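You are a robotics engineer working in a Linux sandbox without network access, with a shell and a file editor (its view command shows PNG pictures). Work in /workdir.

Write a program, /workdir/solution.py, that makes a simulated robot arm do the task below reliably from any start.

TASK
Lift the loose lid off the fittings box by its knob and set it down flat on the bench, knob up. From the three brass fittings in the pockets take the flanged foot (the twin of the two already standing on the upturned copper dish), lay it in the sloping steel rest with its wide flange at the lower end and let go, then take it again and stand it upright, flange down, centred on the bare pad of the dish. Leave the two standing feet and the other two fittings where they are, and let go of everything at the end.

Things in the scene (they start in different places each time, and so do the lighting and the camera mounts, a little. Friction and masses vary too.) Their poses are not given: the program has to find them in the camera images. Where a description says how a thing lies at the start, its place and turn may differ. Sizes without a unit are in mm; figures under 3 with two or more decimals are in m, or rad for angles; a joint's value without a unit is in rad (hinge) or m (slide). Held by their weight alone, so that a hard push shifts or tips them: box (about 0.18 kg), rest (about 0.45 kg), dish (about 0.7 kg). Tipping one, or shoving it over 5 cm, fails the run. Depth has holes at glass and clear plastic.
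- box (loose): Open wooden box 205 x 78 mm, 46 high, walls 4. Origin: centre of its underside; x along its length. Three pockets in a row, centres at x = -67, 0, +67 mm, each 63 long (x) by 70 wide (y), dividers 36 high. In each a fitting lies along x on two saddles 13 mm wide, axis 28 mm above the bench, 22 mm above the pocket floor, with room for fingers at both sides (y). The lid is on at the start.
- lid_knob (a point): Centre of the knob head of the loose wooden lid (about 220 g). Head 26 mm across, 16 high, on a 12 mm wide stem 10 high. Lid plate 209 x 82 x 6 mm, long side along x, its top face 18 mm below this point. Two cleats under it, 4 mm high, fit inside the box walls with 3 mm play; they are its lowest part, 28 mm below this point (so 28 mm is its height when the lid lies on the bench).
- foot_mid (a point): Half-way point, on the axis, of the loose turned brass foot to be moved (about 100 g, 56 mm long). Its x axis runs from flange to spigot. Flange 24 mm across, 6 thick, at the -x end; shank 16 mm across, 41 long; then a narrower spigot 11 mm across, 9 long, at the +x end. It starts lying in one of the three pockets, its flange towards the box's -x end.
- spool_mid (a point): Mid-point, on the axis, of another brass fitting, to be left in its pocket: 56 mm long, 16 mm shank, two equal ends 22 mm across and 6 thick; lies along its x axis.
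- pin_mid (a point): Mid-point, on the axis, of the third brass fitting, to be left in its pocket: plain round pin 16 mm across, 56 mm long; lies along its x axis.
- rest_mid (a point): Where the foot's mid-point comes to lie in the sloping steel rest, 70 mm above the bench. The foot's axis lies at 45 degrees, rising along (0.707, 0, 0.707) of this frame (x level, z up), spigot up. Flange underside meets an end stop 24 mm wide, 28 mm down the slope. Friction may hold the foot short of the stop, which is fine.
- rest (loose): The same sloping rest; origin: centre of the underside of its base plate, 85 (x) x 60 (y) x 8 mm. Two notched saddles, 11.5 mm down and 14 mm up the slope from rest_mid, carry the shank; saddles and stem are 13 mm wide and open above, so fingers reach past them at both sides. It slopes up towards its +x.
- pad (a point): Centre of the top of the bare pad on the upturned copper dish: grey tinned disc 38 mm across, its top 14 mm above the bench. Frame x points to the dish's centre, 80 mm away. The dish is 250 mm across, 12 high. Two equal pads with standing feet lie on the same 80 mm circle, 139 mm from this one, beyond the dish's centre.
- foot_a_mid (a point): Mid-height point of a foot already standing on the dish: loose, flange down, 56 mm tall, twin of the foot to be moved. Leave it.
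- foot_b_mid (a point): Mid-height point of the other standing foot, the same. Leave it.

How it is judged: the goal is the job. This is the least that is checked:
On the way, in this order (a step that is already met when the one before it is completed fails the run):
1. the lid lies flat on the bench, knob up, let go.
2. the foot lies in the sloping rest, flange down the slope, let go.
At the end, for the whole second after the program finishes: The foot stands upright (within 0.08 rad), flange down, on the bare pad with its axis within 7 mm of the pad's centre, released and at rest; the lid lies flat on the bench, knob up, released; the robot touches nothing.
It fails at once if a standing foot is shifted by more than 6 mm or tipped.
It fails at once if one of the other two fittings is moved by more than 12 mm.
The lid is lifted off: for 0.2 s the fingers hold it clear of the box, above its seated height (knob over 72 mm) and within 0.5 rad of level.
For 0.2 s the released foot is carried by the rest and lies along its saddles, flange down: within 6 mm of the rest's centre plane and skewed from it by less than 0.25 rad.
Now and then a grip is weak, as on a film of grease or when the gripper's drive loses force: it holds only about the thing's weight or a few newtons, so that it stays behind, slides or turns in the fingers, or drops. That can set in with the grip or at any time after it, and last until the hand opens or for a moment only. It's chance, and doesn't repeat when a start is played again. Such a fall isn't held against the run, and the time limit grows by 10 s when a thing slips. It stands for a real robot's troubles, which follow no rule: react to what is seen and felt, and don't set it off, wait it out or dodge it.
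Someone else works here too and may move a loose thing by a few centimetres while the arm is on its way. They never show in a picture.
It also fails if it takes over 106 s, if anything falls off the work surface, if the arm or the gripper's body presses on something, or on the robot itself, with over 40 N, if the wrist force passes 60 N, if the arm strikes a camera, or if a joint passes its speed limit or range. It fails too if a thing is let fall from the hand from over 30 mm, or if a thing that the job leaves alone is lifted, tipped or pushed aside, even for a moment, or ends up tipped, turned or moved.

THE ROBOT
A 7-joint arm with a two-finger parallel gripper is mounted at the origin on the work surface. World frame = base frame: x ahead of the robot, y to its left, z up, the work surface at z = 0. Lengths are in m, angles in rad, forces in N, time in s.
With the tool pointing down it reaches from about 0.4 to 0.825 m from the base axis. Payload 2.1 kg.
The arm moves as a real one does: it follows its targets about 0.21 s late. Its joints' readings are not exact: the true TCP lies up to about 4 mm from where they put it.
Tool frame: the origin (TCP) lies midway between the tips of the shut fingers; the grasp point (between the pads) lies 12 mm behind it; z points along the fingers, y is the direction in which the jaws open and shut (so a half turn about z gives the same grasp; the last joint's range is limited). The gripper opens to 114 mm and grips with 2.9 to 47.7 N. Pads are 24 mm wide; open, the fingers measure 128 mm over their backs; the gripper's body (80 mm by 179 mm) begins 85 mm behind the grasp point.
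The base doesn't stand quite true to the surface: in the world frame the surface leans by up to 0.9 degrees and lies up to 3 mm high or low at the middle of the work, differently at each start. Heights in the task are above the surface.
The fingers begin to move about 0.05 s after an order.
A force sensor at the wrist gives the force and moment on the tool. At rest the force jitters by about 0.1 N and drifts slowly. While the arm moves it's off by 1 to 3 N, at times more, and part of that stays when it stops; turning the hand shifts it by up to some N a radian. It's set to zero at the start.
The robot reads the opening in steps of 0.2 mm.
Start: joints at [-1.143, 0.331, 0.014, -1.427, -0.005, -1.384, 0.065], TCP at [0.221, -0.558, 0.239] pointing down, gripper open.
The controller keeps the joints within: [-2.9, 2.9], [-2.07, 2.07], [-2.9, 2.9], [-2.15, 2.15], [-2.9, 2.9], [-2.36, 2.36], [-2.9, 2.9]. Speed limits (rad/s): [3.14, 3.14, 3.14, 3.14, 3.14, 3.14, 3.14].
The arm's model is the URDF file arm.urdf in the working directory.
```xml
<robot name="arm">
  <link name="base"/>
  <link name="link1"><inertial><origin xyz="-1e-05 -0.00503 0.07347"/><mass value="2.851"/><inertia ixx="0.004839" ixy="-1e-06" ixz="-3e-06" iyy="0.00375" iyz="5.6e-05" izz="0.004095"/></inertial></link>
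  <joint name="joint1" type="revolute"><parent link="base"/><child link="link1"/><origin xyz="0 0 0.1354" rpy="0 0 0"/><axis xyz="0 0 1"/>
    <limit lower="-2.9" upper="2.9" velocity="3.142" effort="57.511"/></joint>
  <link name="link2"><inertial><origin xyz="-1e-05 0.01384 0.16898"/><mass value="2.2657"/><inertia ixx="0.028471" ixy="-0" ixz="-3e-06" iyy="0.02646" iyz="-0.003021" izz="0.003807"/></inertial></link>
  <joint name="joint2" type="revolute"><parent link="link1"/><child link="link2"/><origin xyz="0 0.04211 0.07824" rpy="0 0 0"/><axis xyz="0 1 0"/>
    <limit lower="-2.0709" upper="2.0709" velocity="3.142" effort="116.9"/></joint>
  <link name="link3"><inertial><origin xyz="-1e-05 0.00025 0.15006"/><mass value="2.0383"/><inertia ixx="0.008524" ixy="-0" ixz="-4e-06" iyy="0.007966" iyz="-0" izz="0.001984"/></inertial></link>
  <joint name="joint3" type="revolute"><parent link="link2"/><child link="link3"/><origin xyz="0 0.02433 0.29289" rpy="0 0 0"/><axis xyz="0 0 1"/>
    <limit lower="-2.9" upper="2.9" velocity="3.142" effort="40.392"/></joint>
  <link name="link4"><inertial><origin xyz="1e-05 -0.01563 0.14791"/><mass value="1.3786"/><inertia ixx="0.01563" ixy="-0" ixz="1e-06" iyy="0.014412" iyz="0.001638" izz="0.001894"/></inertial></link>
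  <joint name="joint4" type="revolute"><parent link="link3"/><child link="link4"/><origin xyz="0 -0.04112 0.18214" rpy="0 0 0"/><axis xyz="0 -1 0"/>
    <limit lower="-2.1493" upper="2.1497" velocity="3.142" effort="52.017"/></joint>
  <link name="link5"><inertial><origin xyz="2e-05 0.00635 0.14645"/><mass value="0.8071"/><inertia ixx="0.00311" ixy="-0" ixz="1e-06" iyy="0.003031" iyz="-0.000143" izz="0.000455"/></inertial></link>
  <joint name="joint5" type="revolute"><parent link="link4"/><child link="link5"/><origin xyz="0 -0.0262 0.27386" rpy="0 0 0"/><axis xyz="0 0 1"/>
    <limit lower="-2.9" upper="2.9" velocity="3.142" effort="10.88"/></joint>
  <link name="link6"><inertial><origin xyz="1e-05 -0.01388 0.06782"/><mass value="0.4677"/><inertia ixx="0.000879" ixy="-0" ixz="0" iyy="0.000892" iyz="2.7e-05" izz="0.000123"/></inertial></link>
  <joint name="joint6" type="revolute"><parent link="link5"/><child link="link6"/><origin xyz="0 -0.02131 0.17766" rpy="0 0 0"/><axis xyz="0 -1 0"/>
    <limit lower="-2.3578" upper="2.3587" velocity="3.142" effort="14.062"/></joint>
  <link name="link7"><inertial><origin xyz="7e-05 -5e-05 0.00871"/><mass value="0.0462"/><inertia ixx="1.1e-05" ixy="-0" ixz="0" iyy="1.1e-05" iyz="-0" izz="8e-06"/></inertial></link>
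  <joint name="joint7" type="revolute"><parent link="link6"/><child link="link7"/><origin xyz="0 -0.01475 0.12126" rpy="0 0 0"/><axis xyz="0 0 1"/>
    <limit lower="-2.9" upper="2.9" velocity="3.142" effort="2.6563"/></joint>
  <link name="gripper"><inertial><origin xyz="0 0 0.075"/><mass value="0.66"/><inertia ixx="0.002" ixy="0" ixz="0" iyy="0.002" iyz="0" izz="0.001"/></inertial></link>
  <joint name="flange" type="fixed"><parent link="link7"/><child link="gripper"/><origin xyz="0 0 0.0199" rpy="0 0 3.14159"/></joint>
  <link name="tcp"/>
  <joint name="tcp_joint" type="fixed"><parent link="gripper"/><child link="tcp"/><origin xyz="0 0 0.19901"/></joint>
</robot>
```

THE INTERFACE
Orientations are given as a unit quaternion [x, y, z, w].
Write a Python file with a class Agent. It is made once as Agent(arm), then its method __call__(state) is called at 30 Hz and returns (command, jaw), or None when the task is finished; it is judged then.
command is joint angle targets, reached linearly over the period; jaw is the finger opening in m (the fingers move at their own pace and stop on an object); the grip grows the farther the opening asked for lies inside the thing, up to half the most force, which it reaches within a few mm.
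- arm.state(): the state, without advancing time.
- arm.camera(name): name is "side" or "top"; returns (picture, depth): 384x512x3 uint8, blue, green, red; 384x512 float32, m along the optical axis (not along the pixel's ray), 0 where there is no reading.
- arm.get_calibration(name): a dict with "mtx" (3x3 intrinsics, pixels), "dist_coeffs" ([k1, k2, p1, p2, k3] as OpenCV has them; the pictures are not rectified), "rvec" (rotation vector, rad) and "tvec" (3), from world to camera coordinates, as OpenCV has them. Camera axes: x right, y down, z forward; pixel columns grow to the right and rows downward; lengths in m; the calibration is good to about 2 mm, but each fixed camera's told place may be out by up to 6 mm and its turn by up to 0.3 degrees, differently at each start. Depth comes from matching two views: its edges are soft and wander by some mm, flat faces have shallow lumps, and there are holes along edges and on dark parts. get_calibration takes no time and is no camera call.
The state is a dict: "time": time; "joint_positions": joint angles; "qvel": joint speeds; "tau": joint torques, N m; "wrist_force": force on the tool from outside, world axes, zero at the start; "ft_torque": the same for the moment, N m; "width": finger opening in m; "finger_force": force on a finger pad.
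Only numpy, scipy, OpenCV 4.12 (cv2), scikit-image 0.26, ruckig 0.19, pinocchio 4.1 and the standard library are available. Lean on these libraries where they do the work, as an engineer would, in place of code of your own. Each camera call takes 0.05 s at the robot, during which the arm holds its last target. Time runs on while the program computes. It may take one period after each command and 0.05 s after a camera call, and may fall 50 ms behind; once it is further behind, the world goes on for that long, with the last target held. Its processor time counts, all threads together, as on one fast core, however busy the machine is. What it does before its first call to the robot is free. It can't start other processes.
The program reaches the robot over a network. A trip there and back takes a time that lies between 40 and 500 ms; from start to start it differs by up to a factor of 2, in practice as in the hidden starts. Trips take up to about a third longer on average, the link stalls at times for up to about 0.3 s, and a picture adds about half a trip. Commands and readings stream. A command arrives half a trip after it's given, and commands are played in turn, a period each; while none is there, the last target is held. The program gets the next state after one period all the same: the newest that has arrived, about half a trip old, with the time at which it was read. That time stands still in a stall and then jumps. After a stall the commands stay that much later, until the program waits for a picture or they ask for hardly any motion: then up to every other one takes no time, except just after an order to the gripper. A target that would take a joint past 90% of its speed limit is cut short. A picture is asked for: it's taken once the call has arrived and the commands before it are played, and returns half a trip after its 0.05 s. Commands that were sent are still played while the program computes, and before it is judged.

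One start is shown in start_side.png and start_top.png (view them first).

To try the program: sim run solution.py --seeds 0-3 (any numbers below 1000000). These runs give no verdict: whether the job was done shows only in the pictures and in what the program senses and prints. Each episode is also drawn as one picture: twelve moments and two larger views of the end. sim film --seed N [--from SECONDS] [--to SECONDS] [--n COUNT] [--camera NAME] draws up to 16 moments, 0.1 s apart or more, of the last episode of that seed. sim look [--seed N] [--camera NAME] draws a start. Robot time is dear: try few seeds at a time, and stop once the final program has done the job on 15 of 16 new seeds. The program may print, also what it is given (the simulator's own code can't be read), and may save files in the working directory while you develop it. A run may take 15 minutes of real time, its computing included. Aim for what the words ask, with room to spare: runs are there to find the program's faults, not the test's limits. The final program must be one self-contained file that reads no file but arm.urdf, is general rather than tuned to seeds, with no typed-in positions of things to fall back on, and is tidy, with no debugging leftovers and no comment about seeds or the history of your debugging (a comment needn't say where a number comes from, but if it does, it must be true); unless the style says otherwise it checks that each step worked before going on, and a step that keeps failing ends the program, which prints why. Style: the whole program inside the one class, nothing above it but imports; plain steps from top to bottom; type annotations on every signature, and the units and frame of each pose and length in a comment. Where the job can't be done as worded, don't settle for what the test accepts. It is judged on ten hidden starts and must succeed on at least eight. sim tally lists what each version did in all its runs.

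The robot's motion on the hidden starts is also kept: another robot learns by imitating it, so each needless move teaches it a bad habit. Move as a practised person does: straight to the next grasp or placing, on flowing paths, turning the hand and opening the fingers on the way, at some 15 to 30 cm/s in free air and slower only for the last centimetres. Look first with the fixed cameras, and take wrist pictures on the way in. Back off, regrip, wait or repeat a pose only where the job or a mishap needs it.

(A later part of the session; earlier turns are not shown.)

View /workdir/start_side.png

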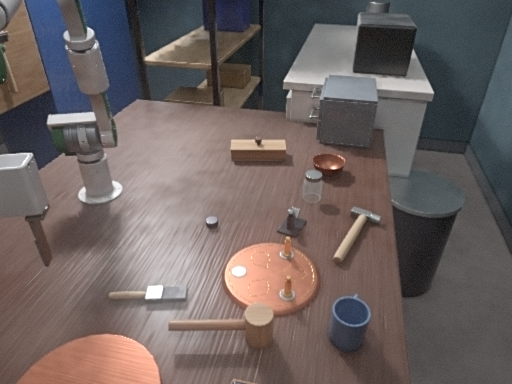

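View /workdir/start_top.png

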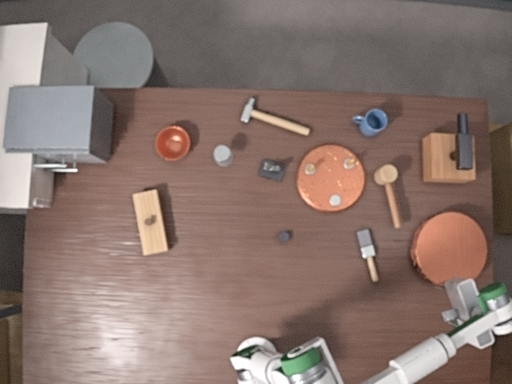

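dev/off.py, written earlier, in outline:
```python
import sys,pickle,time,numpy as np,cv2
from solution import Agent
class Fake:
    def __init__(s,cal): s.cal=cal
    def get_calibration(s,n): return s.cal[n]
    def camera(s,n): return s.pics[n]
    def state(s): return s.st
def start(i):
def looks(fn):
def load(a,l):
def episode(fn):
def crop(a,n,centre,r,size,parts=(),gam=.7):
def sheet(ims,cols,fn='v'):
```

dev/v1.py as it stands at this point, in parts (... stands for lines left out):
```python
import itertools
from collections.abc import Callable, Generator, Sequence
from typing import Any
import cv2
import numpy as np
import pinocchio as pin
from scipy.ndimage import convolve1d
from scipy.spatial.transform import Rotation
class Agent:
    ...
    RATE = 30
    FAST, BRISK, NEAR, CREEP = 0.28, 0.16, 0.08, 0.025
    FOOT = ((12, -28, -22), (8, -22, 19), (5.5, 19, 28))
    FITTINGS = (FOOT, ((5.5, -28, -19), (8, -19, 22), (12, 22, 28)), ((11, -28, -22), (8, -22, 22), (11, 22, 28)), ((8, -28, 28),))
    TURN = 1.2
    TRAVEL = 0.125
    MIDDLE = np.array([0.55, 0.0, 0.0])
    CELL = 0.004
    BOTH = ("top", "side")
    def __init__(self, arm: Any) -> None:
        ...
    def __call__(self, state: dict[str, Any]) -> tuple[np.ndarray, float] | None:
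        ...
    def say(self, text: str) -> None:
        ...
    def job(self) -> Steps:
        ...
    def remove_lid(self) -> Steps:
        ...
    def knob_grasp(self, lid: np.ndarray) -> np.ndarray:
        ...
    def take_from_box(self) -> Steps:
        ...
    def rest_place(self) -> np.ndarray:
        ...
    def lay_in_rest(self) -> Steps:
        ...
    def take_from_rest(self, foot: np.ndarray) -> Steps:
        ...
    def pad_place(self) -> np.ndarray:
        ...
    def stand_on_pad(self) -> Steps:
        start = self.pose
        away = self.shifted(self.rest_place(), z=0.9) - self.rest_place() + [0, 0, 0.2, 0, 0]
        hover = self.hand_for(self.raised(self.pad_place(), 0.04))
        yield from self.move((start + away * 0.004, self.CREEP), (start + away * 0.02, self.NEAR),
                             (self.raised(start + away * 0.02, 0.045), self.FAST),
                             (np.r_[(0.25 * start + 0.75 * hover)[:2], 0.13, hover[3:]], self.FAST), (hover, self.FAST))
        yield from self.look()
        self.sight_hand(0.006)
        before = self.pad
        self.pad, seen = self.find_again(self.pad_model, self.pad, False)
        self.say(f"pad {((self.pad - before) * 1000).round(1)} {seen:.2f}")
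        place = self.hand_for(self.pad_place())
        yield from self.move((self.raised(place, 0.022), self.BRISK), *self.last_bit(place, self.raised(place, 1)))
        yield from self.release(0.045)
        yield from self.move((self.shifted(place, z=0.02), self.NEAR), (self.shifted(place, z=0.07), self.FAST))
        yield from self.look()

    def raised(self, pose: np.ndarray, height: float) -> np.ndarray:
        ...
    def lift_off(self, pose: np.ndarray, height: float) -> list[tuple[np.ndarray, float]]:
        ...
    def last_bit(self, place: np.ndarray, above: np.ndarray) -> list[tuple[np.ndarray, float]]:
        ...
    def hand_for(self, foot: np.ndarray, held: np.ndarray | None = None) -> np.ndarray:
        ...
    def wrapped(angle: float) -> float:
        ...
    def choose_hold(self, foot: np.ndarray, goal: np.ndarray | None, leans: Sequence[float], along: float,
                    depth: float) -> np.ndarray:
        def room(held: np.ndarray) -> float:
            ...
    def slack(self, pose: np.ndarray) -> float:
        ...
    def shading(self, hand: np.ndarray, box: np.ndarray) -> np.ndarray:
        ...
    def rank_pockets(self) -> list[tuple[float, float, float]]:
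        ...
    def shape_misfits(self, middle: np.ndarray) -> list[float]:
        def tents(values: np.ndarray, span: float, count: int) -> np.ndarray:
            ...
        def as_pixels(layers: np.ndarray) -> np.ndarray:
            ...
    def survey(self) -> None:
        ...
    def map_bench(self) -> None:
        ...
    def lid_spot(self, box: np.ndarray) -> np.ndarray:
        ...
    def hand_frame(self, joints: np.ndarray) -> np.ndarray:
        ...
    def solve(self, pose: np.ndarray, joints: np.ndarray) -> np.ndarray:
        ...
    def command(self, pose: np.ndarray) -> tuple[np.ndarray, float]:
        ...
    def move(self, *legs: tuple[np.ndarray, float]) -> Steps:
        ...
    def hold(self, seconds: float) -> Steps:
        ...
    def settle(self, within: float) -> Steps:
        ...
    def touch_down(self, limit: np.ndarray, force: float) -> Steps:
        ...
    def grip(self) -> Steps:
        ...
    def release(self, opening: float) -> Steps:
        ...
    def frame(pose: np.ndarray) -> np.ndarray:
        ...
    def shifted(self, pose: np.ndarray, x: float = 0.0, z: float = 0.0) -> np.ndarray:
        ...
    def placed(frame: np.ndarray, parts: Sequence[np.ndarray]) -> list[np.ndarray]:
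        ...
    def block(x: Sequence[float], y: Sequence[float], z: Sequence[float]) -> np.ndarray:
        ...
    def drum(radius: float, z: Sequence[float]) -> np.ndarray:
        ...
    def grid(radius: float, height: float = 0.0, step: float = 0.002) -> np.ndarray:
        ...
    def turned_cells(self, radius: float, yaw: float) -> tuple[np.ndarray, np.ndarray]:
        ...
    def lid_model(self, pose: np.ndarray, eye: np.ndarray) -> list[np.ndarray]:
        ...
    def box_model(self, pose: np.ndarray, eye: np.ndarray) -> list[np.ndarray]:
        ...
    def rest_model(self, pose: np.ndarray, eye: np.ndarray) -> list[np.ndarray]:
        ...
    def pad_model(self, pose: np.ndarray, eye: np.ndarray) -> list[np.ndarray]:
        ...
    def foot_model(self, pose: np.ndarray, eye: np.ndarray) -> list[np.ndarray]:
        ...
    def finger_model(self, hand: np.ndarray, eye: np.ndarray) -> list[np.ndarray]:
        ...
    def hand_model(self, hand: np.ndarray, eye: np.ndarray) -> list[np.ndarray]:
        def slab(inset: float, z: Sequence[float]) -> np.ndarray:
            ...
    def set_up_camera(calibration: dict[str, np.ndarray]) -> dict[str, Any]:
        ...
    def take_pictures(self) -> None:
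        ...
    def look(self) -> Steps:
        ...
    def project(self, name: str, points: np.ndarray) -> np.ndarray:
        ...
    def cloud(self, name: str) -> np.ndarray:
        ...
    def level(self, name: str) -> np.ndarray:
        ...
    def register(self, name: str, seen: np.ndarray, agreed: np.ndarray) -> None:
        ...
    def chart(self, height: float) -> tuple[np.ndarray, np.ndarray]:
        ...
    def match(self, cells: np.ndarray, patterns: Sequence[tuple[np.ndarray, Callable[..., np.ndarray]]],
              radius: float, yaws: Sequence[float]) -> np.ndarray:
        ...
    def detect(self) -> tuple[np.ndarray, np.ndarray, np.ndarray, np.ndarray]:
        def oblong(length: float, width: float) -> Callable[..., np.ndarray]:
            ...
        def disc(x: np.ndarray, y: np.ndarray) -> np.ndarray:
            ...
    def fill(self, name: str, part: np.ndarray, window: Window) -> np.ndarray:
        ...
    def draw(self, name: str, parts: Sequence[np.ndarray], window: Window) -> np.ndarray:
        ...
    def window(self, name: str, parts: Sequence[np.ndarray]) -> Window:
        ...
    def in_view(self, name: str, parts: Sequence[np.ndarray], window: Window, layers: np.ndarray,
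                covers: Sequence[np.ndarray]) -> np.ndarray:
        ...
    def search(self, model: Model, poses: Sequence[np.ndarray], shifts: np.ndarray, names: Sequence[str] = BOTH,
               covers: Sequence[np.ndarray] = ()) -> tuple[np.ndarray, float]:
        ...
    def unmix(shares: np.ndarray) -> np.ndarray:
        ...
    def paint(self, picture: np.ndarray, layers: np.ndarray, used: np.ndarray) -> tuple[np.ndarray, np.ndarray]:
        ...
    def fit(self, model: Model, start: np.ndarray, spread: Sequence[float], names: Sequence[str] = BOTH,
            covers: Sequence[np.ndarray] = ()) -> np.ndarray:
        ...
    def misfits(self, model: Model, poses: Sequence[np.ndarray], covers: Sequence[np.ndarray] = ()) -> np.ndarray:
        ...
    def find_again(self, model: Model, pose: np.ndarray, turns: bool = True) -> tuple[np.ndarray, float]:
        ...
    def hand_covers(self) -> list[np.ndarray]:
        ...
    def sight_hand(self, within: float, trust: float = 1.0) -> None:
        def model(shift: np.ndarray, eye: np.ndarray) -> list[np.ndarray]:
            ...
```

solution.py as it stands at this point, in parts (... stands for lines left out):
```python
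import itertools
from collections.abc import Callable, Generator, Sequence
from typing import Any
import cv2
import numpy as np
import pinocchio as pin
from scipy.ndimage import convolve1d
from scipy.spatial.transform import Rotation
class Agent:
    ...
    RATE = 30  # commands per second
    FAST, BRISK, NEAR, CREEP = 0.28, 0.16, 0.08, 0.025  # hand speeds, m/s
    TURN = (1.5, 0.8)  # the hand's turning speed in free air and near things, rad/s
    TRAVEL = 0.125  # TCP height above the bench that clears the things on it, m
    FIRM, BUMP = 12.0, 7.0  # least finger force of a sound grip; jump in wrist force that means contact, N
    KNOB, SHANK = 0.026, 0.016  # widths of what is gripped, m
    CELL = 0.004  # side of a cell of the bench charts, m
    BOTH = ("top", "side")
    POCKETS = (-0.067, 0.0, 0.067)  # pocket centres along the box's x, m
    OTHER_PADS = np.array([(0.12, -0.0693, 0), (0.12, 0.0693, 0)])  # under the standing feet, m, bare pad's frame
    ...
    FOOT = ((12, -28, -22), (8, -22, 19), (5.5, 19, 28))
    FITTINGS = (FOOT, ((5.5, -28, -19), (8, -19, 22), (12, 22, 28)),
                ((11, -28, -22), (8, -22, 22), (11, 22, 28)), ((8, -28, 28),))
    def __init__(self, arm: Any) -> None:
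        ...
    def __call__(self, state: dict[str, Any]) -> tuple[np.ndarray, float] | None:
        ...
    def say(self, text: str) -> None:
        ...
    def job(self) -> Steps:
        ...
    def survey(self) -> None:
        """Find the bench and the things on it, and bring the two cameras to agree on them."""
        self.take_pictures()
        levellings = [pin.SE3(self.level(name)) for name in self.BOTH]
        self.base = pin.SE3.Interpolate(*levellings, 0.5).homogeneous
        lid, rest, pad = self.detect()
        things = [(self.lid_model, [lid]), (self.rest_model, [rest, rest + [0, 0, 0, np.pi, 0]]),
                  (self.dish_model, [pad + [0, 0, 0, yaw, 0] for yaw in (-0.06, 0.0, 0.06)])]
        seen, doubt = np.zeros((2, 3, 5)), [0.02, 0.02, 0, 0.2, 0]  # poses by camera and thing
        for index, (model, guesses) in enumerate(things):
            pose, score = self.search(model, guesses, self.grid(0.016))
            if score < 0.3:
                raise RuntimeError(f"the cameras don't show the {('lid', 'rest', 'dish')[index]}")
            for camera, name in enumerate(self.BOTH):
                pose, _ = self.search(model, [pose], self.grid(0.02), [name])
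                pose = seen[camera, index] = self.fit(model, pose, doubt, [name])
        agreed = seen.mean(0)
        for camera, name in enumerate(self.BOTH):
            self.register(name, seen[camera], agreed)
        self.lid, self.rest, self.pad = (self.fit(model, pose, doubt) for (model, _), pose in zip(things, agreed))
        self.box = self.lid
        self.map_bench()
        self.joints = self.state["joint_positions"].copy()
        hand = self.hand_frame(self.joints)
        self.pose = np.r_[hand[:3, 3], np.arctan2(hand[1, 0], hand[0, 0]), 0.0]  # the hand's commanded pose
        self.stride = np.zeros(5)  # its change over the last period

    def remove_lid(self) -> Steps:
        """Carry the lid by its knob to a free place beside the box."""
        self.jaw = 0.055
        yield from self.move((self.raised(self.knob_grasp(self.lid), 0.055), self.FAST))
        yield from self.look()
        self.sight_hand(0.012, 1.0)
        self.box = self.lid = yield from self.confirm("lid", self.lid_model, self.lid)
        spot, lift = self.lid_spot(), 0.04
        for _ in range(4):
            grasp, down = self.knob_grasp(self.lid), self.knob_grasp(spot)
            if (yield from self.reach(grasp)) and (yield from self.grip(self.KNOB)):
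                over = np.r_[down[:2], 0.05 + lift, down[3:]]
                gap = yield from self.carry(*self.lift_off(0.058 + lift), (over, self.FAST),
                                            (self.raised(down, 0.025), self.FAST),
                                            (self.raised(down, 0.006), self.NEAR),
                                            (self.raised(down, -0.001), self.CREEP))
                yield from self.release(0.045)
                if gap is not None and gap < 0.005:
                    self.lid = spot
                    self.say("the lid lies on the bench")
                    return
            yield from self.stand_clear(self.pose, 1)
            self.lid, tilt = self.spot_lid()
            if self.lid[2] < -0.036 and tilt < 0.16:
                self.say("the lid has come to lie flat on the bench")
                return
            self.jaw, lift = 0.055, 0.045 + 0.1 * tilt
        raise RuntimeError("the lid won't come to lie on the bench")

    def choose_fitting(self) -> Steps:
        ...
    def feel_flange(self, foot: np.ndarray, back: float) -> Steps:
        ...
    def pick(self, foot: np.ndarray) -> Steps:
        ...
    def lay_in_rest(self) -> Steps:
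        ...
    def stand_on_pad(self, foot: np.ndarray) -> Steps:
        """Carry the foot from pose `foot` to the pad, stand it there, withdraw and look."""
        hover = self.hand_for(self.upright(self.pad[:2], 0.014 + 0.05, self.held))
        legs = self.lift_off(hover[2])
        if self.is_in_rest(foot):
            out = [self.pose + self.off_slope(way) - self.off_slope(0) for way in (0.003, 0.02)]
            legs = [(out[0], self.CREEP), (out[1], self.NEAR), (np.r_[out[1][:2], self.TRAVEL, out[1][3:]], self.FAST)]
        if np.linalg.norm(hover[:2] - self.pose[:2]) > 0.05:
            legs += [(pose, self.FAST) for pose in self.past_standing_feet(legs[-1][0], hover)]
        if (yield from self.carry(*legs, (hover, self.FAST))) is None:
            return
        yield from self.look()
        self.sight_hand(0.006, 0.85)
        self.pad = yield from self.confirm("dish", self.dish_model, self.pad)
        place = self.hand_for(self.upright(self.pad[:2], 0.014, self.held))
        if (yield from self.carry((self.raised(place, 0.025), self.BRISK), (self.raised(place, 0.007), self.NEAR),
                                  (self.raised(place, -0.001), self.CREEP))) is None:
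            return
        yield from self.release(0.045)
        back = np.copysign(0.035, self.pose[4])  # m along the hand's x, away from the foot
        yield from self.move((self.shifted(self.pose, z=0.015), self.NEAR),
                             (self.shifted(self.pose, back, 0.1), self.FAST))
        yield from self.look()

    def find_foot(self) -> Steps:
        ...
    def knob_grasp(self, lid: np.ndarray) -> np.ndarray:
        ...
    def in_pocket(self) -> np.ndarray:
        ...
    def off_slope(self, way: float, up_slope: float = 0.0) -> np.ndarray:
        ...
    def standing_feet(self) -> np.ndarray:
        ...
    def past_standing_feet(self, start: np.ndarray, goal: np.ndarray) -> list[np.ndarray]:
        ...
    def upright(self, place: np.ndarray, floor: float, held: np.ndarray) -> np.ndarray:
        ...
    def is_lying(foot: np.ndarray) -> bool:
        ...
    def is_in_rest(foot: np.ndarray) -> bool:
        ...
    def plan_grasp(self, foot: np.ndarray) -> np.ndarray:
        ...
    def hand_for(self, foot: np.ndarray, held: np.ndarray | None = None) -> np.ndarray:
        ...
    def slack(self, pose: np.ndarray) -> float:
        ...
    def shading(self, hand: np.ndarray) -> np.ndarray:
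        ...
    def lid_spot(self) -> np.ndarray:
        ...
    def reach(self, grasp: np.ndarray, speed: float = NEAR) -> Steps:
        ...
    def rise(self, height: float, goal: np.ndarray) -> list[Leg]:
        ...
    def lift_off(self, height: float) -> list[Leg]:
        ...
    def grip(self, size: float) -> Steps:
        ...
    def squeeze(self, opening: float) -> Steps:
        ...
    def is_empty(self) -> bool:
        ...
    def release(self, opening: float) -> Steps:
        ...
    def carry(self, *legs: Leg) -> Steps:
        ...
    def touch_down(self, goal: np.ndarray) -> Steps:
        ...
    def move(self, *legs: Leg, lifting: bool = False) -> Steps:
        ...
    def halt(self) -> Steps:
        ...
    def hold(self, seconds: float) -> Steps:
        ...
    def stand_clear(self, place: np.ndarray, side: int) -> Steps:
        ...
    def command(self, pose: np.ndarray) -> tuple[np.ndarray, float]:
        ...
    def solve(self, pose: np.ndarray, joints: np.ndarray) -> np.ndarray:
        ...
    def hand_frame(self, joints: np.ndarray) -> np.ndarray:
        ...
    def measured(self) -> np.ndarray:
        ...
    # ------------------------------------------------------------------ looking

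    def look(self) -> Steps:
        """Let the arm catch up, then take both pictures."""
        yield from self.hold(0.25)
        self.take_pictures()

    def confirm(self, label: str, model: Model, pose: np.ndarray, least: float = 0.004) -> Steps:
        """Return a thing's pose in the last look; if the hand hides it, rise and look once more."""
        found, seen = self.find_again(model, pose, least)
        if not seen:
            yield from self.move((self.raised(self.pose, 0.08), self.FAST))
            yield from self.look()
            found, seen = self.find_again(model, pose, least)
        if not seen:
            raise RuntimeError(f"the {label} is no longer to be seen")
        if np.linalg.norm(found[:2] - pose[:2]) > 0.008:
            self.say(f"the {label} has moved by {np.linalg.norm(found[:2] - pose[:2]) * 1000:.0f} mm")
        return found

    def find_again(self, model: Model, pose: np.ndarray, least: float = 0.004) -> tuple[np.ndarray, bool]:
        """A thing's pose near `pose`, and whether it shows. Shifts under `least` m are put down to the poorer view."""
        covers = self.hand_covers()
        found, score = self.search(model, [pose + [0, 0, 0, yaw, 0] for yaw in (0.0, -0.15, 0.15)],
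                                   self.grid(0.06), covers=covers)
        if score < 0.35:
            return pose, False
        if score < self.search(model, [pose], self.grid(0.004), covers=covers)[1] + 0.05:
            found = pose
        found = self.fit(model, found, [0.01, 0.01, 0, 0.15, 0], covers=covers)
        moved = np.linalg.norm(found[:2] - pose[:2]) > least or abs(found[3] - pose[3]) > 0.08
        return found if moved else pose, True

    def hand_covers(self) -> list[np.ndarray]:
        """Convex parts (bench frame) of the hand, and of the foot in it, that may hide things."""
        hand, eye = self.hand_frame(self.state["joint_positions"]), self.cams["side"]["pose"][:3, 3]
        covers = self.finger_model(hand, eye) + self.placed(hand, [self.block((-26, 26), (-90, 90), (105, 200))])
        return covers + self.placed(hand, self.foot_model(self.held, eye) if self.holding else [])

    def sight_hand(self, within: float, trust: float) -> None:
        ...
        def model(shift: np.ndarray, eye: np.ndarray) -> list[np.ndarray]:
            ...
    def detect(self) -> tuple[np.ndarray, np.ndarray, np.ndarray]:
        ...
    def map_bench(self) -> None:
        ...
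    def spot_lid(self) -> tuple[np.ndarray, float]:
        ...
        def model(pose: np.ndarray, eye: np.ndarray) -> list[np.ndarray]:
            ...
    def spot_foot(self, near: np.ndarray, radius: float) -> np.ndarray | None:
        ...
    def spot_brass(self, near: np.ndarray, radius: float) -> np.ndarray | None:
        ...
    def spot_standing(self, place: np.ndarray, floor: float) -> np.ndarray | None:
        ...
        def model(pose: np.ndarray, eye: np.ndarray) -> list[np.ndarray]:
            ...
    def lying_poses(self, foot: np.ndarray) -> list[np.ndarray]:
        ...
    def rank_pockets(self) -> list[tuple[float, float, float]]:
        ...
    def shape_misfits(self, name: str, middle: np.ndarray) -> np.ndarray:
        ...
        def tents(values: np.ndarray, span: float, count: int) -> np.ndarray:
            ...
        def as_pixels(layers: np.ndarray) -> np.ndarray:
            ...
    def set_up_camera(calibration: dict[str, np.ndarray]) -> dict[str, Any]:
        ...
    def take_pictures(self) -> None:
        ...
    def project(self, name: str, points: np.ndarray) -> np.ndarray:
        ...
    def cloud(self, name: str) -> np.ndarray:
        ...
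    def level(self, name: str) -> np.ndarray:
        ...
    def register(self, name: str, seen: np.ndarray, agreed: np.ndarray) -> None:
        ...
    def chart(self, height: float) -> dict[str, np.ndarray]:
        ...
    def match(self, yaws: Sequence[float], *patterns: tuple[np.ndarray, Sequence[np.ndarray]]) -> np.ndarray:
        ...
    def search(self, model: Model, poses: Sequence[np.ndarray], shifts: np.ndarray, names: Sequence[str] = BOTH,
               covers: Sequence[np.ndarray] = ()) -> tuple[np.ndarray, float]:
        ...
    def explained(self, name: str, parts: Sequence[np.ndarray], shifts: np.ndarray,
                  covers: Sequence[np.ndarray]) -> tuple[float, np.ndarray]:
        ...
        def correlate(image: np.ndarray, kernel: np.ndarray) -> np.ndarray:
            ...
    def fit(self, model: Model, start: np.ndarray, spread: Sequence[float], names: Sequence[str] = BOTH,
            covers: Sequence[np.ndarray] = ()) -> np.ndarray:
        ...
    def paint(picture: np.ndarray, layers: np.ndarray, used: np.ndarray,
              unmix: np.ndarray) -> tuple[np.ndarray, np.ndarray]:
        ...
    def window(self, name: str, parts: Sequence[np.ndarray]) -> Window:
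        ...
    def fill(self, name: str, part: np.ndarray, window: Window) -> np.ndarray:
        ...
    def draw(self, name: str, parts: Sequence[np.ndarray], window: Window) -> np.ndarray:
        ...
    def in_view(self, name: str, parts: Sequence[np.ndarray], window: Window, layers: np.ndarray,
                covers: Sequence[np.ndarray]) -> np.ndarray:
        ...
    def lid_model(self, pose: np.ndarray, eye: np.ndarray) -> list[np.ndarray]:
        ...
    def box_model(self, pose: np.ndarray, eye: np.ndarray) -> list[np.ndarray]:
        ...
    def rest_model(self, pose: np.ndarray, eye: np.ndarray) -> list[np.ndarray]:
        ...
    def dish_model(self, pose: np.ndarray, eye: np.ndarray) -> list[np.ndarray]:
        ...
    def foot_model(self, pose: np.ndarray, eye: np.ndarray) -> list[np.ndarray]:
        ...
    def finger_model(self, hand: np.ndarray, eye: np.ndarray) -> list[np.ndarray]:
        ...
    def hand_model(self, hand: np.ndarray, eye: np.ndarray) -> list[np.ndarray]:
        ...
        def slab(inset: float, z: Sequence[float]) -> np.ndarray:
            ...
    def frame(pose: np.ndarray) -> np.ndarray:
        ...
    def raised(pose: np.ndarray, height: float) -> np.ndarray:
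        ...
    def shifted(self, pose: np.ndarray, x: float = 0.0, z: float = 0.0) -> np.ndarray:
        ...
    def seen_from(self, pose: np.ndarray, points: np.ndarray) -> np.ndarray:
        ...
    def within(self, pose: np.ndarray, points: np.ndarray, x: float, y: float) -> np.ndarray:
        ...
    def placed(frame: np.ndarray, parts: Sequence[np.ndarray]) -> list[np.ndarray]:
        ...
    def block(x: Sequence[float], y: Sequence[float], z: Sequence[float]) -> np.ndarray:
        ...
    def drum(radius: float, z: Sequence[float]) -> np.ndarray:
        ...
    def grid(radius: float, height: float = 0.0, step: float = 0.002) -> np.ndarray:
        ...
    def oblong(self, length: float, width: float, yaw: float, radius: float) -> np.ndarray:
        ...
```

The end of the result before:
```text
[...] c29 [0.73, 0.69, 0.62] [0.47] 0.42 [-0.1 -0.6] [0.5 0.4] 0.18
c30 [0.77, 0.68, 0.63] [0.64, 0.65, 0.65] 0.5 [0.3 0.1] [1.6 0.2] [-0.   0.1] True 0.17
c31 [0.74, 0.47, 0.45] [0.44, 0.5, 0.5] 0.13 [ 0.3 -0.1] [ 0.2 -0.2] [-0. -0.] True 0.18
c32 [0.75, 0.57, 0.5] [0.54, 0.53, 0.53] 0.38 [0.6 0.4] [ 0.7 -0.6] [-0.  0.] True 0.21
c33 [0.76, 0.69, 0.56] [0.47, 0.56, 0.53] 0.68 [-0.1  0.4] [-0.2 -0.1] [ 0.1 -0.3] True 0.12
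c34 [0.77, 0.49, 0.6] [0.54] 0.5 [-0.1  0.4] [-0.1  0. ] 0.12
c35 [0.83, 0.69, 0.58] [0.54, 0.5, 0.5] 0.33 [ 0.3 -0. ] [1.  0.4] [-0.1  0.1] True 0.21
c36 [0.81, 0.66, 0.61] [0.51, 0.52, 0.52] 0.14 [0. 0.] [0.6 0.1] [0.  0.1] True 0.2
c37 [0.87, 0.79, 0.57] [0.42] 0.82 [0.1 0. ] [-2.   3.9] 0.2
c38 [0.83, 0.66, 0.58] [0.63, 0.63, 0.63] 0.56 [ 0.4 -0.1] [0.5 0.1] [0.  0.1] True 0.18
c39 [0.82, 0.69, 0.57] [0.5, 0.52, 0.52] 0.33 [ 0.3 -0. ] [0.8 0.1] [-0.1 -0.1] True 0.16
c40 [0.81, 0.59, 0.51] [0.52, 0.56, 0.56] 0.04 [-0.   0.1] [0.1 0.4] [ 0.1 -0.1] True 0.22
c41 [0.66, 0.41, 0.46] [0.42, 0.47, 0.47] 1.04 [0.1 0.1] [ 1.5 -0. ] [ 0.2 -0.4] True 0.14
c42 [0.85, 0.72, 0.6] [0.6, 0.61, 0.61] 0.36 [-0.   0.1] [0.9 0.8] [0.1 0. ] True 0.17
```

```bash
cd /workdir && export OMP_NUM_THREADS=1 && cp dev/v2.py solution.py && python - <<'E'
s=open('solution.py').read()
def R(a,b):
    global s
    assert s.count(a)==1,a
    s=s.replace(a,b)
def between(a,b,new):
    global s
    i=s.index(a); j=s.index(b,i); s=s[:i]+new+s[j:]
between("        things = [(self.lid_model","        self.box = self.lid\n",'''        things = [("lid", self.lid_model, [lid], 0.2), ("pad", self.pad_model, [pad], 0.0),
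                  ("rest", self.rest_model, [rest, rest + [0, 0, 0, np.pi, 0]], 0.2)]
        seen, shown = np.zeros((2, 3, 5)), np.zeros((2, 3), bool)  # poses by camera and thing; glare may hide one
        for index, (label, model, guesses, turn) in enumerate(things):
            guess, _ = self.search(model, guesses, self.grid(0.016))
            for camera, name in enumerate(self.BOTH):
                pose, score = self.search(model, [guess], self.grid(0.02), [name])
                seen[camera, index] = self.fit(model, pose, [0.02, 0.02, 0, turn, 0], [name])
                shown[camera, index] = score > 0.35
            if not shown[:, index].any():
                raise RuntimeError(f"neither camera shows the {label}")
        both, agreed = shown.all(0), np.average(seen, 0, np.dstack([shown] * 5))
        if both.sum() < 2:
            raise RuntimeError("the cameras show too little in common")
        for camera, name in enumerate(self.BOTH):
            self.register(name, seen[camera, both], agreed[both])
        self.lid, self.pad, self.rest = (
            self.fit(model, agreed[index], [0.02, 0.02, 0, turn, 0], np.array(self.BOTH)[shown[:, index]])
            for index, (_, model, _, turn) in enumerate(things))
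''')
between("        before = self.pad\n","        place = self.hand_for(self.upright",'''        pad, score = self.find_again(self.pad_model, self.pad)
        if score > 0.5:  # else the hand hides it from above and glare from the side
            self.pad, self.dish = pad, self.dish + pad - self.pad
''')
between("    def confirm(","    def hand_covers(",'''    def confirm(self, label: str, model: Model, pose: np.ndarray, least: float = 0.004) -> Steps:
        """Return a thing's pose in the last look; if the hand hides it, rise and look once more."""
        found, score = self.find_again(model, pose, least)
        if not score:
            yield from self.move((self.raised(self.pose, 0.08), self.FAST))
            yield from self.look()
            found, score = self.find_again(model, pose, least)
        if not score:
            raise RuntimeError(f"the {label} is no longer to be seen")
        if np.linalg.norm(found[:2] - pose[:2]) > 0.008:
            self.say(f"the {label} has moved by {np.linalg.norm(found[:2] - pose[:2]) * 1000:.0f} mm")
        return found

    def find_again(self, model: Model, pose: np.ndarray, least: float = 0.004) -> tuple[np.ndarray, float]:
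        """A thing's pose near `pose` and how well it shows (0 to 1); shifts under `least` m are taken for noise."""
        turn, covers = 0.15 * (model != self.pad_model), self.hand_covers()
        found, score = self.search(model, [pose + [0, 0, 0, yaw, 0] for yaw in {-turn, 0.0, turn}],
                                   self.grid(0.06), covers=covers)
        if score < 0.33:
            return pose, 0.0
        if score < self.search(model, [pose], self.grid(0.004), covers=covers)[1] + 0.05:
            found = pose
        found = self.fit(model, found, [0.01, 0.01, 0, turn, 0], covers=covers)
        moved = np.linalg.norm(found[:2] - pose[:2]) > least or abs(found[3] - pose[3]) > 0.08
        return found if moved else pose, score

''')
open('solution.py','w').write(s)
E
cat > dev/t4.py <<'E'
from off import *
Agent.say=lambda s,t:None
s0=Agent.search
def srch(s,*a,**k):
    r=s0(s,*a,**k); SC.append(round(float(r[1]),2)); return r
Agent.search=srch
r0=Agent.register
def reg(s,n,seen,ag):
    f,sh=np.polyfit(seen[:,:2]@[1,1j],ag[:,:2]@[1,1j],1); RES.append((len(seen),round(float(np.abs(f*(seen[:,:2]@[1,1j])+sh-ag[:,:2]@[1,1j]).max()*1000),2))); r0(s,n,seen,ag)
Agent.register=reg
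for i in list(range(20))+[f'c{j}' for j in range(20,43)]:
    SC=[];RES=[]
    if type(i)==int: a=start(i); a.survey()
    else: a,L,d=episode(i)
    print(i,SC,RES[0],[round(float(s0(a,a.rest_model,[a.rest+[0,0,0,y,0]],a.grid(.016))[1]),2) for y in(0,np.pi)],a.rest[3].round(1))
E
python dev/t4.py
```

```text
0 [0.73, 0.78, 0.72, 0.84, 0.89, 0.86, 0.74, 0.75, 0.79] (3, 0.15) [0.79, 0.56] 4.2
1 [0.76, 0.79, 0.81, 0.63, 0.86, 0.89, 0.55, 0.51, 0.74] (3, 0.13) [0.63, 0.46] -1.1
2 [0.8, 0.83, 0.79, 0.78, 0.8, 0.83, 0.7, 0.77, 0.7] (3, 0.11) [0.76, 0.51] 4.4
3 [0.81, 0.83, 0.79, 0.74, 0.86, 0.78, 0.67, 0.76, 0.67] (3, 0.09) [0.74, 0.48] -0.9
4 [0.77, 0.8, 0.79, 0.78, 0.87, 0.81, 0.61, 0.72, 0.64] (3, 0.68) [0.73, 0.52] -1.3
5 [0.79, 0.81, 0.84, 0.78, 0.87, 0.7, 0.65, 0.59, 0.76] (3, 0.1) [0.68, 0.59] 4.4
6 [0.85, 0.89, 0.86, 0.75, 0.87, 0.82, 0.69, 0.73, 0.8] (3, 0.59) [0.79, 0.69] 4.6
7 [0.71, 0.72, 0.71, 0.7, 0.86, 0.57, 0.58, 0.57, 0.61] (3, 0.27) [0.67, 0.5] 4.7
8 [0.72, 0.67, 0.76, 0.87, 0.89, 0.9, 0.79, 0.82, 0.81] (3, 0.32) [0.83, 0.66] -1.5
9 [0.71, 0.81, 0.81, 0.61, 0.83, 0.78, 0.47, 0.76, 0.5] (3, 0.22) [0.66, 0.46] 4.6
10 [0.79, 0.82, 0.78, 0.78, 0.88, 0.72, 0.64, 0.58, 0.78] (3, 0.35) [0.71, 0.54] -1.3
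11 [0.77, 0.81, 0.8, 0.66, 0.89, 0.74, 0.5, 0.71, 0.48] (3, 0.14) [0.62, 0.44] -1.4
12 [0.83, 0.88, 0.8, 0.79, 0.87, 0.81, 0.69, 0.69, 0.75] (3, 0.23) [0.75, 0.53] -1.4
13 [0.74, 0.8, 0.83, 0.58, 0.87, 0.83, 0.48, 0.56, 0.64] (3, 0.44) [0.61, 0.45] -1.2
14 [0.76, 0.76, 0.82, 0.73, 0.86, 0.78, 0.6, 0.58, 0.7] (3, 0.26) [0.73, 0.59] 4.8
15 [0.81, 0.82, 0.8, 0.82, 0.87, 0.84, 0.64, 0.56, 0.75] (3, 0.36) [0.75, 0.61] -1.6
16 [0.72, 0.7, 0.75, 0.7, 0.87, 0.76, 0.65, 0.59, 0.75] (3, 0.58) [0.69, 0.59] -1.0
17 [0.85, 0.84, 0.88, 0.83, 0.87, 0.83, 0.78, 0.78, 0.83] (3, 0.29) [0.81, 0.52] 4.2
18 [0.78, 0.78, 0.78, 0.81, 0.88, 0.79, 0.64, 0.63, 0.73] (3, 0.54) [0.68, 0.5] 4.4
19 [0.7, 0.69, 0.75, 0.8, 0.87, 0.87, 0.64, 0.64, 0.71] (3, 0.55) [0.72, 0.51] 4.3
c20 [0.84, 0.83, 0.85, 0.8, 0.87, 0.87, 0.73, 0.77, 0.75] (3, 0.27) [0.78, 0.53] 4.5
c21 [0.72, 0.8, 0.83, 0.67, 0.86, 0.8, 0.5, 0.64, 0.75] (3, 0.36) [0.75, 0.58] -1.3
c22 [0.84, 0.84, 0.87, 0.81, 0.91, 0.75, 0.71, 0.76, 0.66] (3, 0.46) [0.73, 0.6] 4.5
c23 [0.76, 0.8, 0.82, 0.75, 0.87, 0.77, 0.67, 0.71, 0.76] (3, 0.2) [0.75, 0.49] 4.2
c24 [0.77, 0.86, 0.85, 0.61, 0.86, 0.86, 0.61, 0.77, 0.59] (3, 0.15) [0.74, 0.51] -1.5
c25 [0.73, 0.76, 0.8, 0.73, 0.86, 0.81, 0.68, 0.7, 0.72] (3, 0.16) [0.74, 0.63] 4.5
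c26 [0.84, 0.87, 0.83, 0.74, 0.86, 0.84, 0.58, 0.69, 0.54] (3, 0.66) [0.62, 0.4] -1.6
c27 [0.73, 0.79, 0.72, 0.73, 0.87, 0.79, 0.6, 0.73, 0.63] (3, 0.5) [0.73, 0.52] -1.5
c28 [0.79, 0.83, 0.77, 0.71, 0.87, 0.66, 0.55, 0.73, 0.39] (3, 0.23) [0.63, 0.47] 4.7
c29 [0.73, 0.74, 0.75, 0.82, 0.89, 0.82, 0.69, 0.72, 0.71] (3, 0.46) [0.76, 0.49] 4.5
c30 [0.77, 0.78, 0.77, 0.74, 0.89, 0.75, 0.68, 0.69, 0.73] (3, 0.62) [0.77, 0.64] -1.5
c31 [0.74, 0.84, 0.83, 0.5, 0.83, 0.87, 0.47, 0.81, 0.68] (3, 0.12) [0.78, 0.56] -1.3
c32 [0.75, 0.82, 0.84, 0.51, 0.85, 0.7, 0.57, 0.74, 0.74] (3, 0.54) [0.77, 0.51] 4.3
c33 [0.76, 0.75, 0.76, 0.72, 0.9, 0.6, 0.69, 0.72, 0.69] (3, 0.67) [0.74, 0.61] -1.5
c34 [0.77, 0.84, 0.82, 0.57, 0.91, 0.76, 0.49, 0.66, 0.53] (3, 0.49) [0.7, 0.48] 4.2
c35 [0.83, 0.86, 0.81, 0.85, 0.88, 0.83, 0.69, 0.75, 0.68] (3, 0.4) [0.77, 0.59] -1.5
c36 [0.81, 0.78, 0.83, 0.82, 0.84, 0.82, 0.66, 0.74, 0.63] (3, 0.11) [0.76, 0.62] 4.7
c37 [0.87, 0.92, 0.85, 0.49, 0.91, 0.12, 0.79, 0.85, 0.79] (2, 0.0) [0.84, 0.7] -1.5
c38 [0.83, 0.85, 0.83, 0.79, 0.84, 0.82, 0.66, 0.69, 0.7] (3, 0.5) [0.72, 0.5] -1.4
c39 [0.82, 0.86, 0.83, 0.85, 0.88, 0.86, 0.69, 0.73, 0.67] (3, 0.37) [0.79, 0.57] -1.6
c40 [0.81, 0.91, 0.89, 0.53, 0.91, 0.8, 0.59, 0.75, 0.79] (3, 0.1) [0.79, 0.68] 4.6
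c41 [0.66, 0.73, 0.81, 0.54, 0.88, 0.82, 0.41, 0.51, 0.45] (3, 0.95) [0.59, 0.39] 4.8
c42 [0.85, 0.85, 0.85, 0.79, 0.84, 0.82, 0.72, 0.68, 0.79] (3, 0.24) [0.73, 0.64] -1.2
```

```bash
cd /workdir && export OMP_NUM_THREADS=1; cat > dev/t4.py <<'E'
from off import *
R=[]
for i in list(range(20))+[f'c{j}' for j in range(20,43)]:
    if type(i)==int: a=start(i); a.take_pictures()
    else: d,L=looks(i); a=Agent(Fake(d['cal'])); L[0]['st']=d['calls'][0][1]; load(a,L[0])
    for n in a.BOTH: a.level(n)
    r=a.detect()[1]; 
    if np.sin(r[3])>0: r[3]-=np.pi
    S=np.array([[a.search(a.rest_model,[r+[0,0,0,y,0]],a.grid(.016),n)[1] for y in(0,np.pi)] for n in(a.BOTH,['top'],['side'])]); R.append(S[:,0]-S[:,1])
R=np.array(R); print(R.T.round(2)); print(R.mean(0),R.std(0),R.min(0), (R[:,1]+R[:,2]).min()/2,(R[:,1]+R[:,2]).std()/2)
E
python dev/t4.py
```

```text
[[0.18 0.15 0.19 0.21 0.11 0.09 0.04 0.15 0.15 0.1  0.1  0.12 0.19 0.08 0.07 0.07 0.09 0.26 0.16 0.19 0.24 0.08 0.14 0.25 0.11 0.05 0.17 0.08 0.1  0.23 0.08 0.09 0.14 0.12 0.08 0.14 0.12 0.13 0.18
  0.09 0.02 0.08 0.07]
 [0.04 0.06 0.11 0.1  0.15 0.07 0.07 0.05 0.11 0.14 0.07 0.09 0.14 0.13 0.09 0.08 0.03 0.01 0.1  0.01 0.1  0.02 0.05 0.01 0.11 0.11 0.15 0.08 0.06 0.08 0.07 0.14 0.04 0.08 0.04 0.12 0.05 0.03 0.15
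  0.07 0.02 0.08 0.04]
 [0.36 0.25 0.25 0.25 0.17 0.1  0.12 0.19 0.15 0.19 0.18 0.22 0.21 0.17 0.08 0.03 0.15 0.28 0.17 0.25 0.35 0.22 0.2  0.31 0.21 0.06 0.22 0.22 0.12 0.35 0.07 0.06 0.38 0.16 0.17 0.12 0.2  0.22 0.19
  0.12 0.18 0.21 0.1 ]]
[0.128 0.078 0.191] [0.058 0.041 0.082] [0.02  0.011 0.031] 0.0572083 0.040877715
```

```bash
cd /workdir && export OMP_NUM_THREADS=1 && cp solution.py dev/v3.py && python - <<'E'
s=open('solution.py').read()
def between(a,b,new):
    global s
    i=s.index(a); j=s.index(b,i); s=s[:i]+new+s[j:]
between("            guess, _ = self.search(model, guesses","                shown[camera, index]",'''            options = [[self.search(model, [guess], self.grid(0.024), [name]) for name in self.BOTH]
                       for guess in guesses]
            for camera, (pose, score) in enumerate(options[np.argmax([top[1] + side[1] for top, side in options])]):
                seen[camera, index] = self.fit(model, pose, [0.02, 0.02, 0, turn, 0], [self.BOTH[camera]])
''')
open('solution.py','w').write(s)
E
cat > dev/t4.py <<'E'
from off import *
import off,v3,solution
for i in list(range(20))+[f'c{j}' for j in range(20,43)]:
    o=[]
    for A in(solution.Agent,v3.Agent):
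        off.Agent=A
        if type(i)==int: a=start(i); a.survey()
        else: a,L,d=episode(i)
        o.append(np.array([a.lid,a.rest,a.pad]))
    print(i,(np.abs(o[0]-o[1])[:,:2].max()*1000).round(1),np.abs(o[0]-o[1])[:,3].max().round(3),end=' | ')
E
python dev/t4.py; sed -n 70,300p solution.py
```

```text
0 0.0 0.0 | 1 0.0 0.0 | 2 0.0 0.0 | 3 0.0 0.0 | 4 0.0 0.0 | 5 0.1 0.002 | 6 0.0 0.0 | 7 0.0 0.0 | 8 0.1 0.0 | 9 0.2 0.0 | 10 0.2 0.001 | 11 0.1 0.0 | 12 0.0 0.0 | 13 0.0 0.0 | 14 0.0 0.0 | 15 0.0 0.0 | 16 0.0 0.0 | 17 0.0 0.0 | 18 0.1 0.001 | 19 0.0 0.0 | c20 0.2 0.0 | c21 0.1 0.0 | c22 0.0 0.0 | c23 0.2 0.0 | c24 0.0 0.0 | c25 0.0 0.0 | c26 0.0 0.0 | c27 0.0 0.002 | c28 0.0 0.0 | c29 0.0 0.0 | c30 0.1 0.0 | c31 0.1 0.0 | c32 0.1 0.0 | c33 0.0 0.001 | c34 0.2 0.0 | c35 0.0 0.0 | c36 0.1 0.0 | c37 0.2 0.0 | c38 0.0 0.0 | c39 0.0 0.0 | c40 0.1 0.0 | c41 0.1 0.003 | c42 0.1 0.0 |         """Each round moves the foot one station on from wherever it was last seen."""
        self.survey()
        yield from self.remove_lid()
        foot = yield from self.choose_fitting()
        rested = False
        for _ in range(7):
            if (yield from self.pick(foot)):
                if rested and not self.is_lying(foot):
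                    yield from self.stand_on_pad(foot)
                else:
                    yield from self.lay_in_rest()
            foot = yield from self.find_foot()
            if self.is_in_rest(foot):
                rested = True
                self.say("the foot lies in the rest")
            elif rested and not self.is_lying(foot):
                miss = np.linalg.norm(foot[:2] - self.pad[:2])
                self.say(f"the foot stands {miss * 1000:.1f} mm from the pad's centre")
                if miss < 0.005:
                    return
        raise RuntimeError("the foot keeps ending up in the wrong place")

    def survey(self) -> None:
        """Find the bench and the things on it, and bring the two cameras to agree on them."""
        self.take_pictures()
        levellings = [pin.SE3(self.level(name)) for name in self.BOTH]
        self.base = pin.SE3.Interpolate(*levellings, 0.5).homogeneous
        lid, rest, pad, self.dish = self.detect()
        things = [("lid", self.lid_model, [lid], 0.2), ("pad", self.pad_model, [pad], 0.0),
                  ("rest", self.rest_model, [rest, rest + [0, 0, 0, np.pi, 0]], 0.2)]
        seen, shown = np.zeros((2, 3, 5)), np.zeros((2, 3), bool)  # poses by camera and thing; glare may hide one
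        for index, (label, model, guesses, turn) in enumerate(things):
            options = [[self.search(model, [guess], self.grid(0.024), [name]) for name in self.BOTH]
                       for guess in guesses]
            for camera, (pose, score) in enumerate(options[np.argmax([top[1] + side[1] for top, side in options])]):
                seen[camera, index] = self.fit(model, pose, [0.02, 0.02, 0, turn, 0], [self.BOTH[camera]])
                shown[camera, index] = score > 0.35
            if not shown[:, index].any():
                raise RuntimeError(f"neither camera shows the {label}")
        both, agreed = shown.all(0), np.average(seen, 0, np.dstack([shown] * 5))
        if both.sum() < 2:
            raise RuntimeError("the cameras show too little in common")
        for camera, name in enumerate(self.BOTH):
            self.register(name, seen[camera, both], agreed[both])
        self.lid, self.pad, self.rest = (
            self.fit(model, agreed[index], [0.02, 0.02, 0, turn, 0], np.array(self.BOTH)[shown[:, index]])
            for index, (_, model, _, turn) in enumerate(things))
        self.box = self.lid
        self.map_bench()
        self.joints = self.state["joint_positions"].copy()
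        hand = self.hand_frame(self.joints)
        self.pose = np.r_[hand[:3, 3], np.arctan2(hand[1, 0], hand[0, 0]), 0.0]  # the hand's commanded pose
        self.stride = np.zeros(5)  # its change over the last period

    def remove_lid(self) -> Steps:
        """Carry the lid by its knob to a free place beside the box."""
        self.jaw = 0.055
        yield from self.move((self.raised(self.knob_grasp(self.lid), 0.055), self.FAST))
        yield from self.look()
        self.sight_hand(0.012, 1.0)
        self.box = self.lid = yield from self.confirm("lid", self.lid_model, self.lid)
        spot, lift = self.lid_spot(), 0.04
        for _ in range(4):
            grasp, down = self.knob_grasp(self.lid), self.knob_grasp(spot)
            if (yield from self.reach(grasp)) and (yield from self.grip(self.KNOB)):
                over = np.r_[down[:2], 0.05 + lift, down[3:]]
                gap = yield from self.carry(*self.lift_off(0.058 + lift), (over, self.FAST),
                                            (self.raised(down, 0.025), self.FAST),
                                            (self.raised(down, 0.006), self.NEAR),
                                            (self.raised(down, -0.001), self.CREEP))
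                yield from self.release(0.045)
                if gap is not None and gap < 0.005:
                    self.lid = spot
                    self.say("the lid lies on the bench")
                    return
            yield from self.stand_clear(self.pose, 1)
            self.lid, tilt = self.spot_lid()
            if self.lid[2] < -0.036 and tilt < 0.16:
                self.say("the lid has come to lie flat on the bench")
                return
            self.jaw, lift = 0.055, 0.045 + 0.1 * tilt
        raise RuntimeError("the lid won't come to lie on the bench")

    def choose_fitting(self) -> Steps:
        """Return the foot's pose in the box, with the hand over it; feel for the flange if the picture is unclear."""
        if self.pose[2] < 0.05 and self.shading(self.pose[:3]):
            yield from self.stand_clear(self.box, 1)
        elif self.pose[2] < 0.05:
            yield from self.look()
            self.sight_hand(0.005, 0.5)
        self.box = yield from self.confirm("box", self.box_model, self.box, 0.0)
        guesses = self.rank_pockets()
        sure = guesses[1][0] - guesses[0][0] > 0.4
        for _, self.pocket, self.way in guesses:
            self.jaw = 0.036
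            hover = self.raised(self.plan_grasp(self.in_pocket()), 0.05)
            yield from self.move(*self.rise(0.08, hover), (hover, self.FAST))
            yield from self.look()
            self.box = yield from self.confirm("box", self.box_model, self.box)
            if sure or (yield from self.feel_flange(self.in_pocket(), 0.014)):
                self.say(f"the foot is in the pocket at {self.pocket * 1000:+.0f} mm ({'seen' if sure else 'felt'})")
                return self.in_pocket()
        raise RuntimeError("no fitting has the foot's flange")

    def feel_flange(self, foot: np.ndarray, back: float) -> Steps:
        """Shut the fingers to the spool's width, `back` m from the mid-point; True if the wider flange stops them."""
        self.plan_grasp(foot)
        self.jaw = 0.036
        if not (yield from self.reach(self.hand_for(self.shifted(foot, x=-back)), self.NEAR / 2)):
            return False
        found = yield from self.squeeze(0.022)
        yield from self.release(0.036)
        return found

    def pick(self, foot: np.ndarray) -> Steps:
        """Grip the foot by its shank; True if the fingers have it."""
        self.jaw = 0.036 if self.is_lying(foot) else 0.048
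        return (yield from self.reach(self.plan_grasp(foot))) and (yield from self.grip(self.SHANK))

    def lay_in_rest(self) -> Steps:
        """Carry the foot into the saddles, let go and look."""
        hover = self.hand_for(self.raised(self.off_slope(0.03), 0.022))
        if (yield from self.carry(*self.lift_off(self.TRAVEL), (hover, self.FAST))) is None:
            return
        yield from self.look()
        self.sight_hand(0.006, 0.85)
        self.rest = yield from self.confirm("rest", self.rest_model, self.rest)
        for up_slope in (0.0025, 0.0075):  # m from the foot's place against the end stop
            above, close, place = (self.hand_for(self.off_slope(way, up_slope)) for way in (0.028, 0.008, 0.0005))
            gap = yield from self.carry((above, self.BRISK), (close, self.NEAR), (place, self.CREEP))
            if gap is None:
                return
            if gap < 0.012:
                break
            self.say(f"the foot met the rest {gap * 1000:.0f} mm early")
            if up_slope < 0.005:
                yield from self.move((above, self.NEAR), (hover, self.BRISK))
                yield from self.look()
                self.rest = yield from self.confirm("rest", self.rest_model, self.rest)
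        yield from self.release(0.048)
        yield from self.look()
        self.sight_hand(0.004, 0.5)

    def stand_on_pad(self, foot: np.ndarray) -> Steps:
        """Carry the foot from pose `foot` to the pad, stand it there, withdraw and look."""
        hover = self.hand_for(self.upright(self.pad[:2], 0.014 + 0.05, self.held))
        legs = self.lift_off(hover[2])
        if self.is_in_rest(foot):
            out = [self.pose + self.off_slope(way) - self.off_slope(0) for way in (0.003, 0.02)]
            legs = [(out[0], self.CREEP), (out[1], self.NEAR), (np.r_[out[1][:2], self.TRAVEL, out[1][3:]], self.FAST)]
        if np.linalg.norm(hover[:2] - self.pose[:2]) > 0.05:
            legs += [(pose, self.FAST) for pose in self.past_standing_feet(legs[-1][0], hover)]
        if (yield from self.carry(*legs, (hover, self.FAST))) is None:
            return
        yield from self.look()
        self.sight_hand(0.006, 0.85)
        pad, score = self.find_again(self.pad_model, self.pad)
        if score > 0.5:  # else the hand hides it from above and glare from the side
            self.pad, self.dish = pad, self.dish + pad - self.pad
        place = self.hand_for(self.upright(self.pad[:2], 0.014, self.held))
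        if (yield from self.carry((self.raised(place, 0.025), self.BRISK), (self.raised(place, 0.007), self.NEAR),
                                  (self.raised(place, -0.001), self.CREEP))) is None:
            return
        yield from self.release(0.045)
        back = np.copysign(0.035, self.pose[4])  # m along the hand's x, away from the foot
        yield from self.move((self.shifted(self.pose, z=0.015), self.NEAR),
                             (self.shifted(self.pose, back, 0.1), self.FAST))
        yield from self.look()

    def find_foot(self) -> Steps:
        """Return the foot's pose: from the last look if that shows it in place, else after standing clear."""
        here = self.measured()
        foot = self.spot_foot(here, 0.15) if self.fresh else None
        if foot is not None and not self.is_lying(foot):
            return foot
        self.say("looking for the foot")
        for side in (1, -1):
            yield from self.stand_clear(here, side)
            self.rest = self.find_again(self.rest_model, self.rest)[0]
            self.box = self.find_again(self.box_model, self.box)[0]
            foot = self.spot_foot(here, 0.3)
            if foot is None:
                continue
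            if not self.is_lying(foot) or np.allclose(foot, self.in_pocket()):
                return foot
            for guess in self.lying_poses(foot):
                if (yield from self.feel_flange(guess, 0.02)):
                    return guess
        raise RuntimeError("the foot is nowhere to be seen or can't be reached")

    # ------------------------------------------------------------------ places and grasps

    def knob_grasp(self, lid: np.ndarray) -> np.ndarray:
        """Hand pose on the knob, jaws along the lid, which shows the hand's broad face to the side camera."""
        return lid + [0, 0, 0.058, -np.pi / 2, 0]

    def in_pocket(self) -> np.ndarray:
        """Pose of the foot on the saddles of its pocket."""
        return self.shifted(self.box, self.pocket, 0.028) + [0, 0, 0, self.way, 0]

    def off_slope(self, way: float, up_slope: float = 0.0) -> np.ndarray:
        """Pose of the foot `way` m out of the rest, on a line that clears both end stop and saddles."""
        return self.shifted(self.rest + [0, 0, 0.07, 0, -np.pi / 4], up_slope + 0.26 * way, 0.97 * way)

    def standing_feet(self) -> np.ndarray:
        """Where the two feet that are left alone stand, as points on the bench."""
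        turns = Rotation.from_euler("z", [[120], [-120]], degrees=True)
        return self.dish[:3] + turns.apply((self.pad - self.dish)[:3])

    def past_standing_feet(self, start: np.ndarray, goal: np.ndarray) -> list[np.ndarray]:
        """Hand poses at travel height on the way from `start` to `goal`, so that a slip won't hit a standing foot."""
        way, poses = goal - start, [start]
        for foot in self.standing_feet():
            share = (foot - start[:3])[:2] @ way[:2] / (way[:2] @ way[:2])
            pose = start + share * way
            aside = (pose[:3] - foot)[:2]
            if 0 < share < 1 and np.linalg.norm(aside) < 0.065:
                poses[1:] = [np.r_[foot[:2] + 0.07 * aside / np.linalg.norm(aside), self.TRAVEL, pose[3:]]]
        return [*poses[1:], np.r_[0.25 * poses[-1][:2] + 0.75 * goal[:2], self.TRAVEL, goal[3:]]]

    def upright(self, place: np.ndarray, floor: float, held: np.ndarray) -> np.ndarray:
        """Pose of a foot standing at `place` (x, y) on height `floor`, turned so that the hand can hold it so."""
        toward = self.cams["side"]["pose"][:2, 3] - place
        poses = [np.r_[place, floor + 0.028, np.arctan2(toward[1], toward[0]) + turn, -np.pi / 2]
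                 for turn in (-0.25, -0.6, -0.95, -1.3, 0.1)]
        lowered = [self.hand_for(np.r_[place, 0.042, pose[3:]], held) for pose in poses]
        return poses[np.argmax([min(self.slack(hand), 0.15) for hand in lowered])]

    @staticmethod
    def is_lying(foot: np.ndarray) -> bool:
        return abs(foot[4]) < 0.4
```

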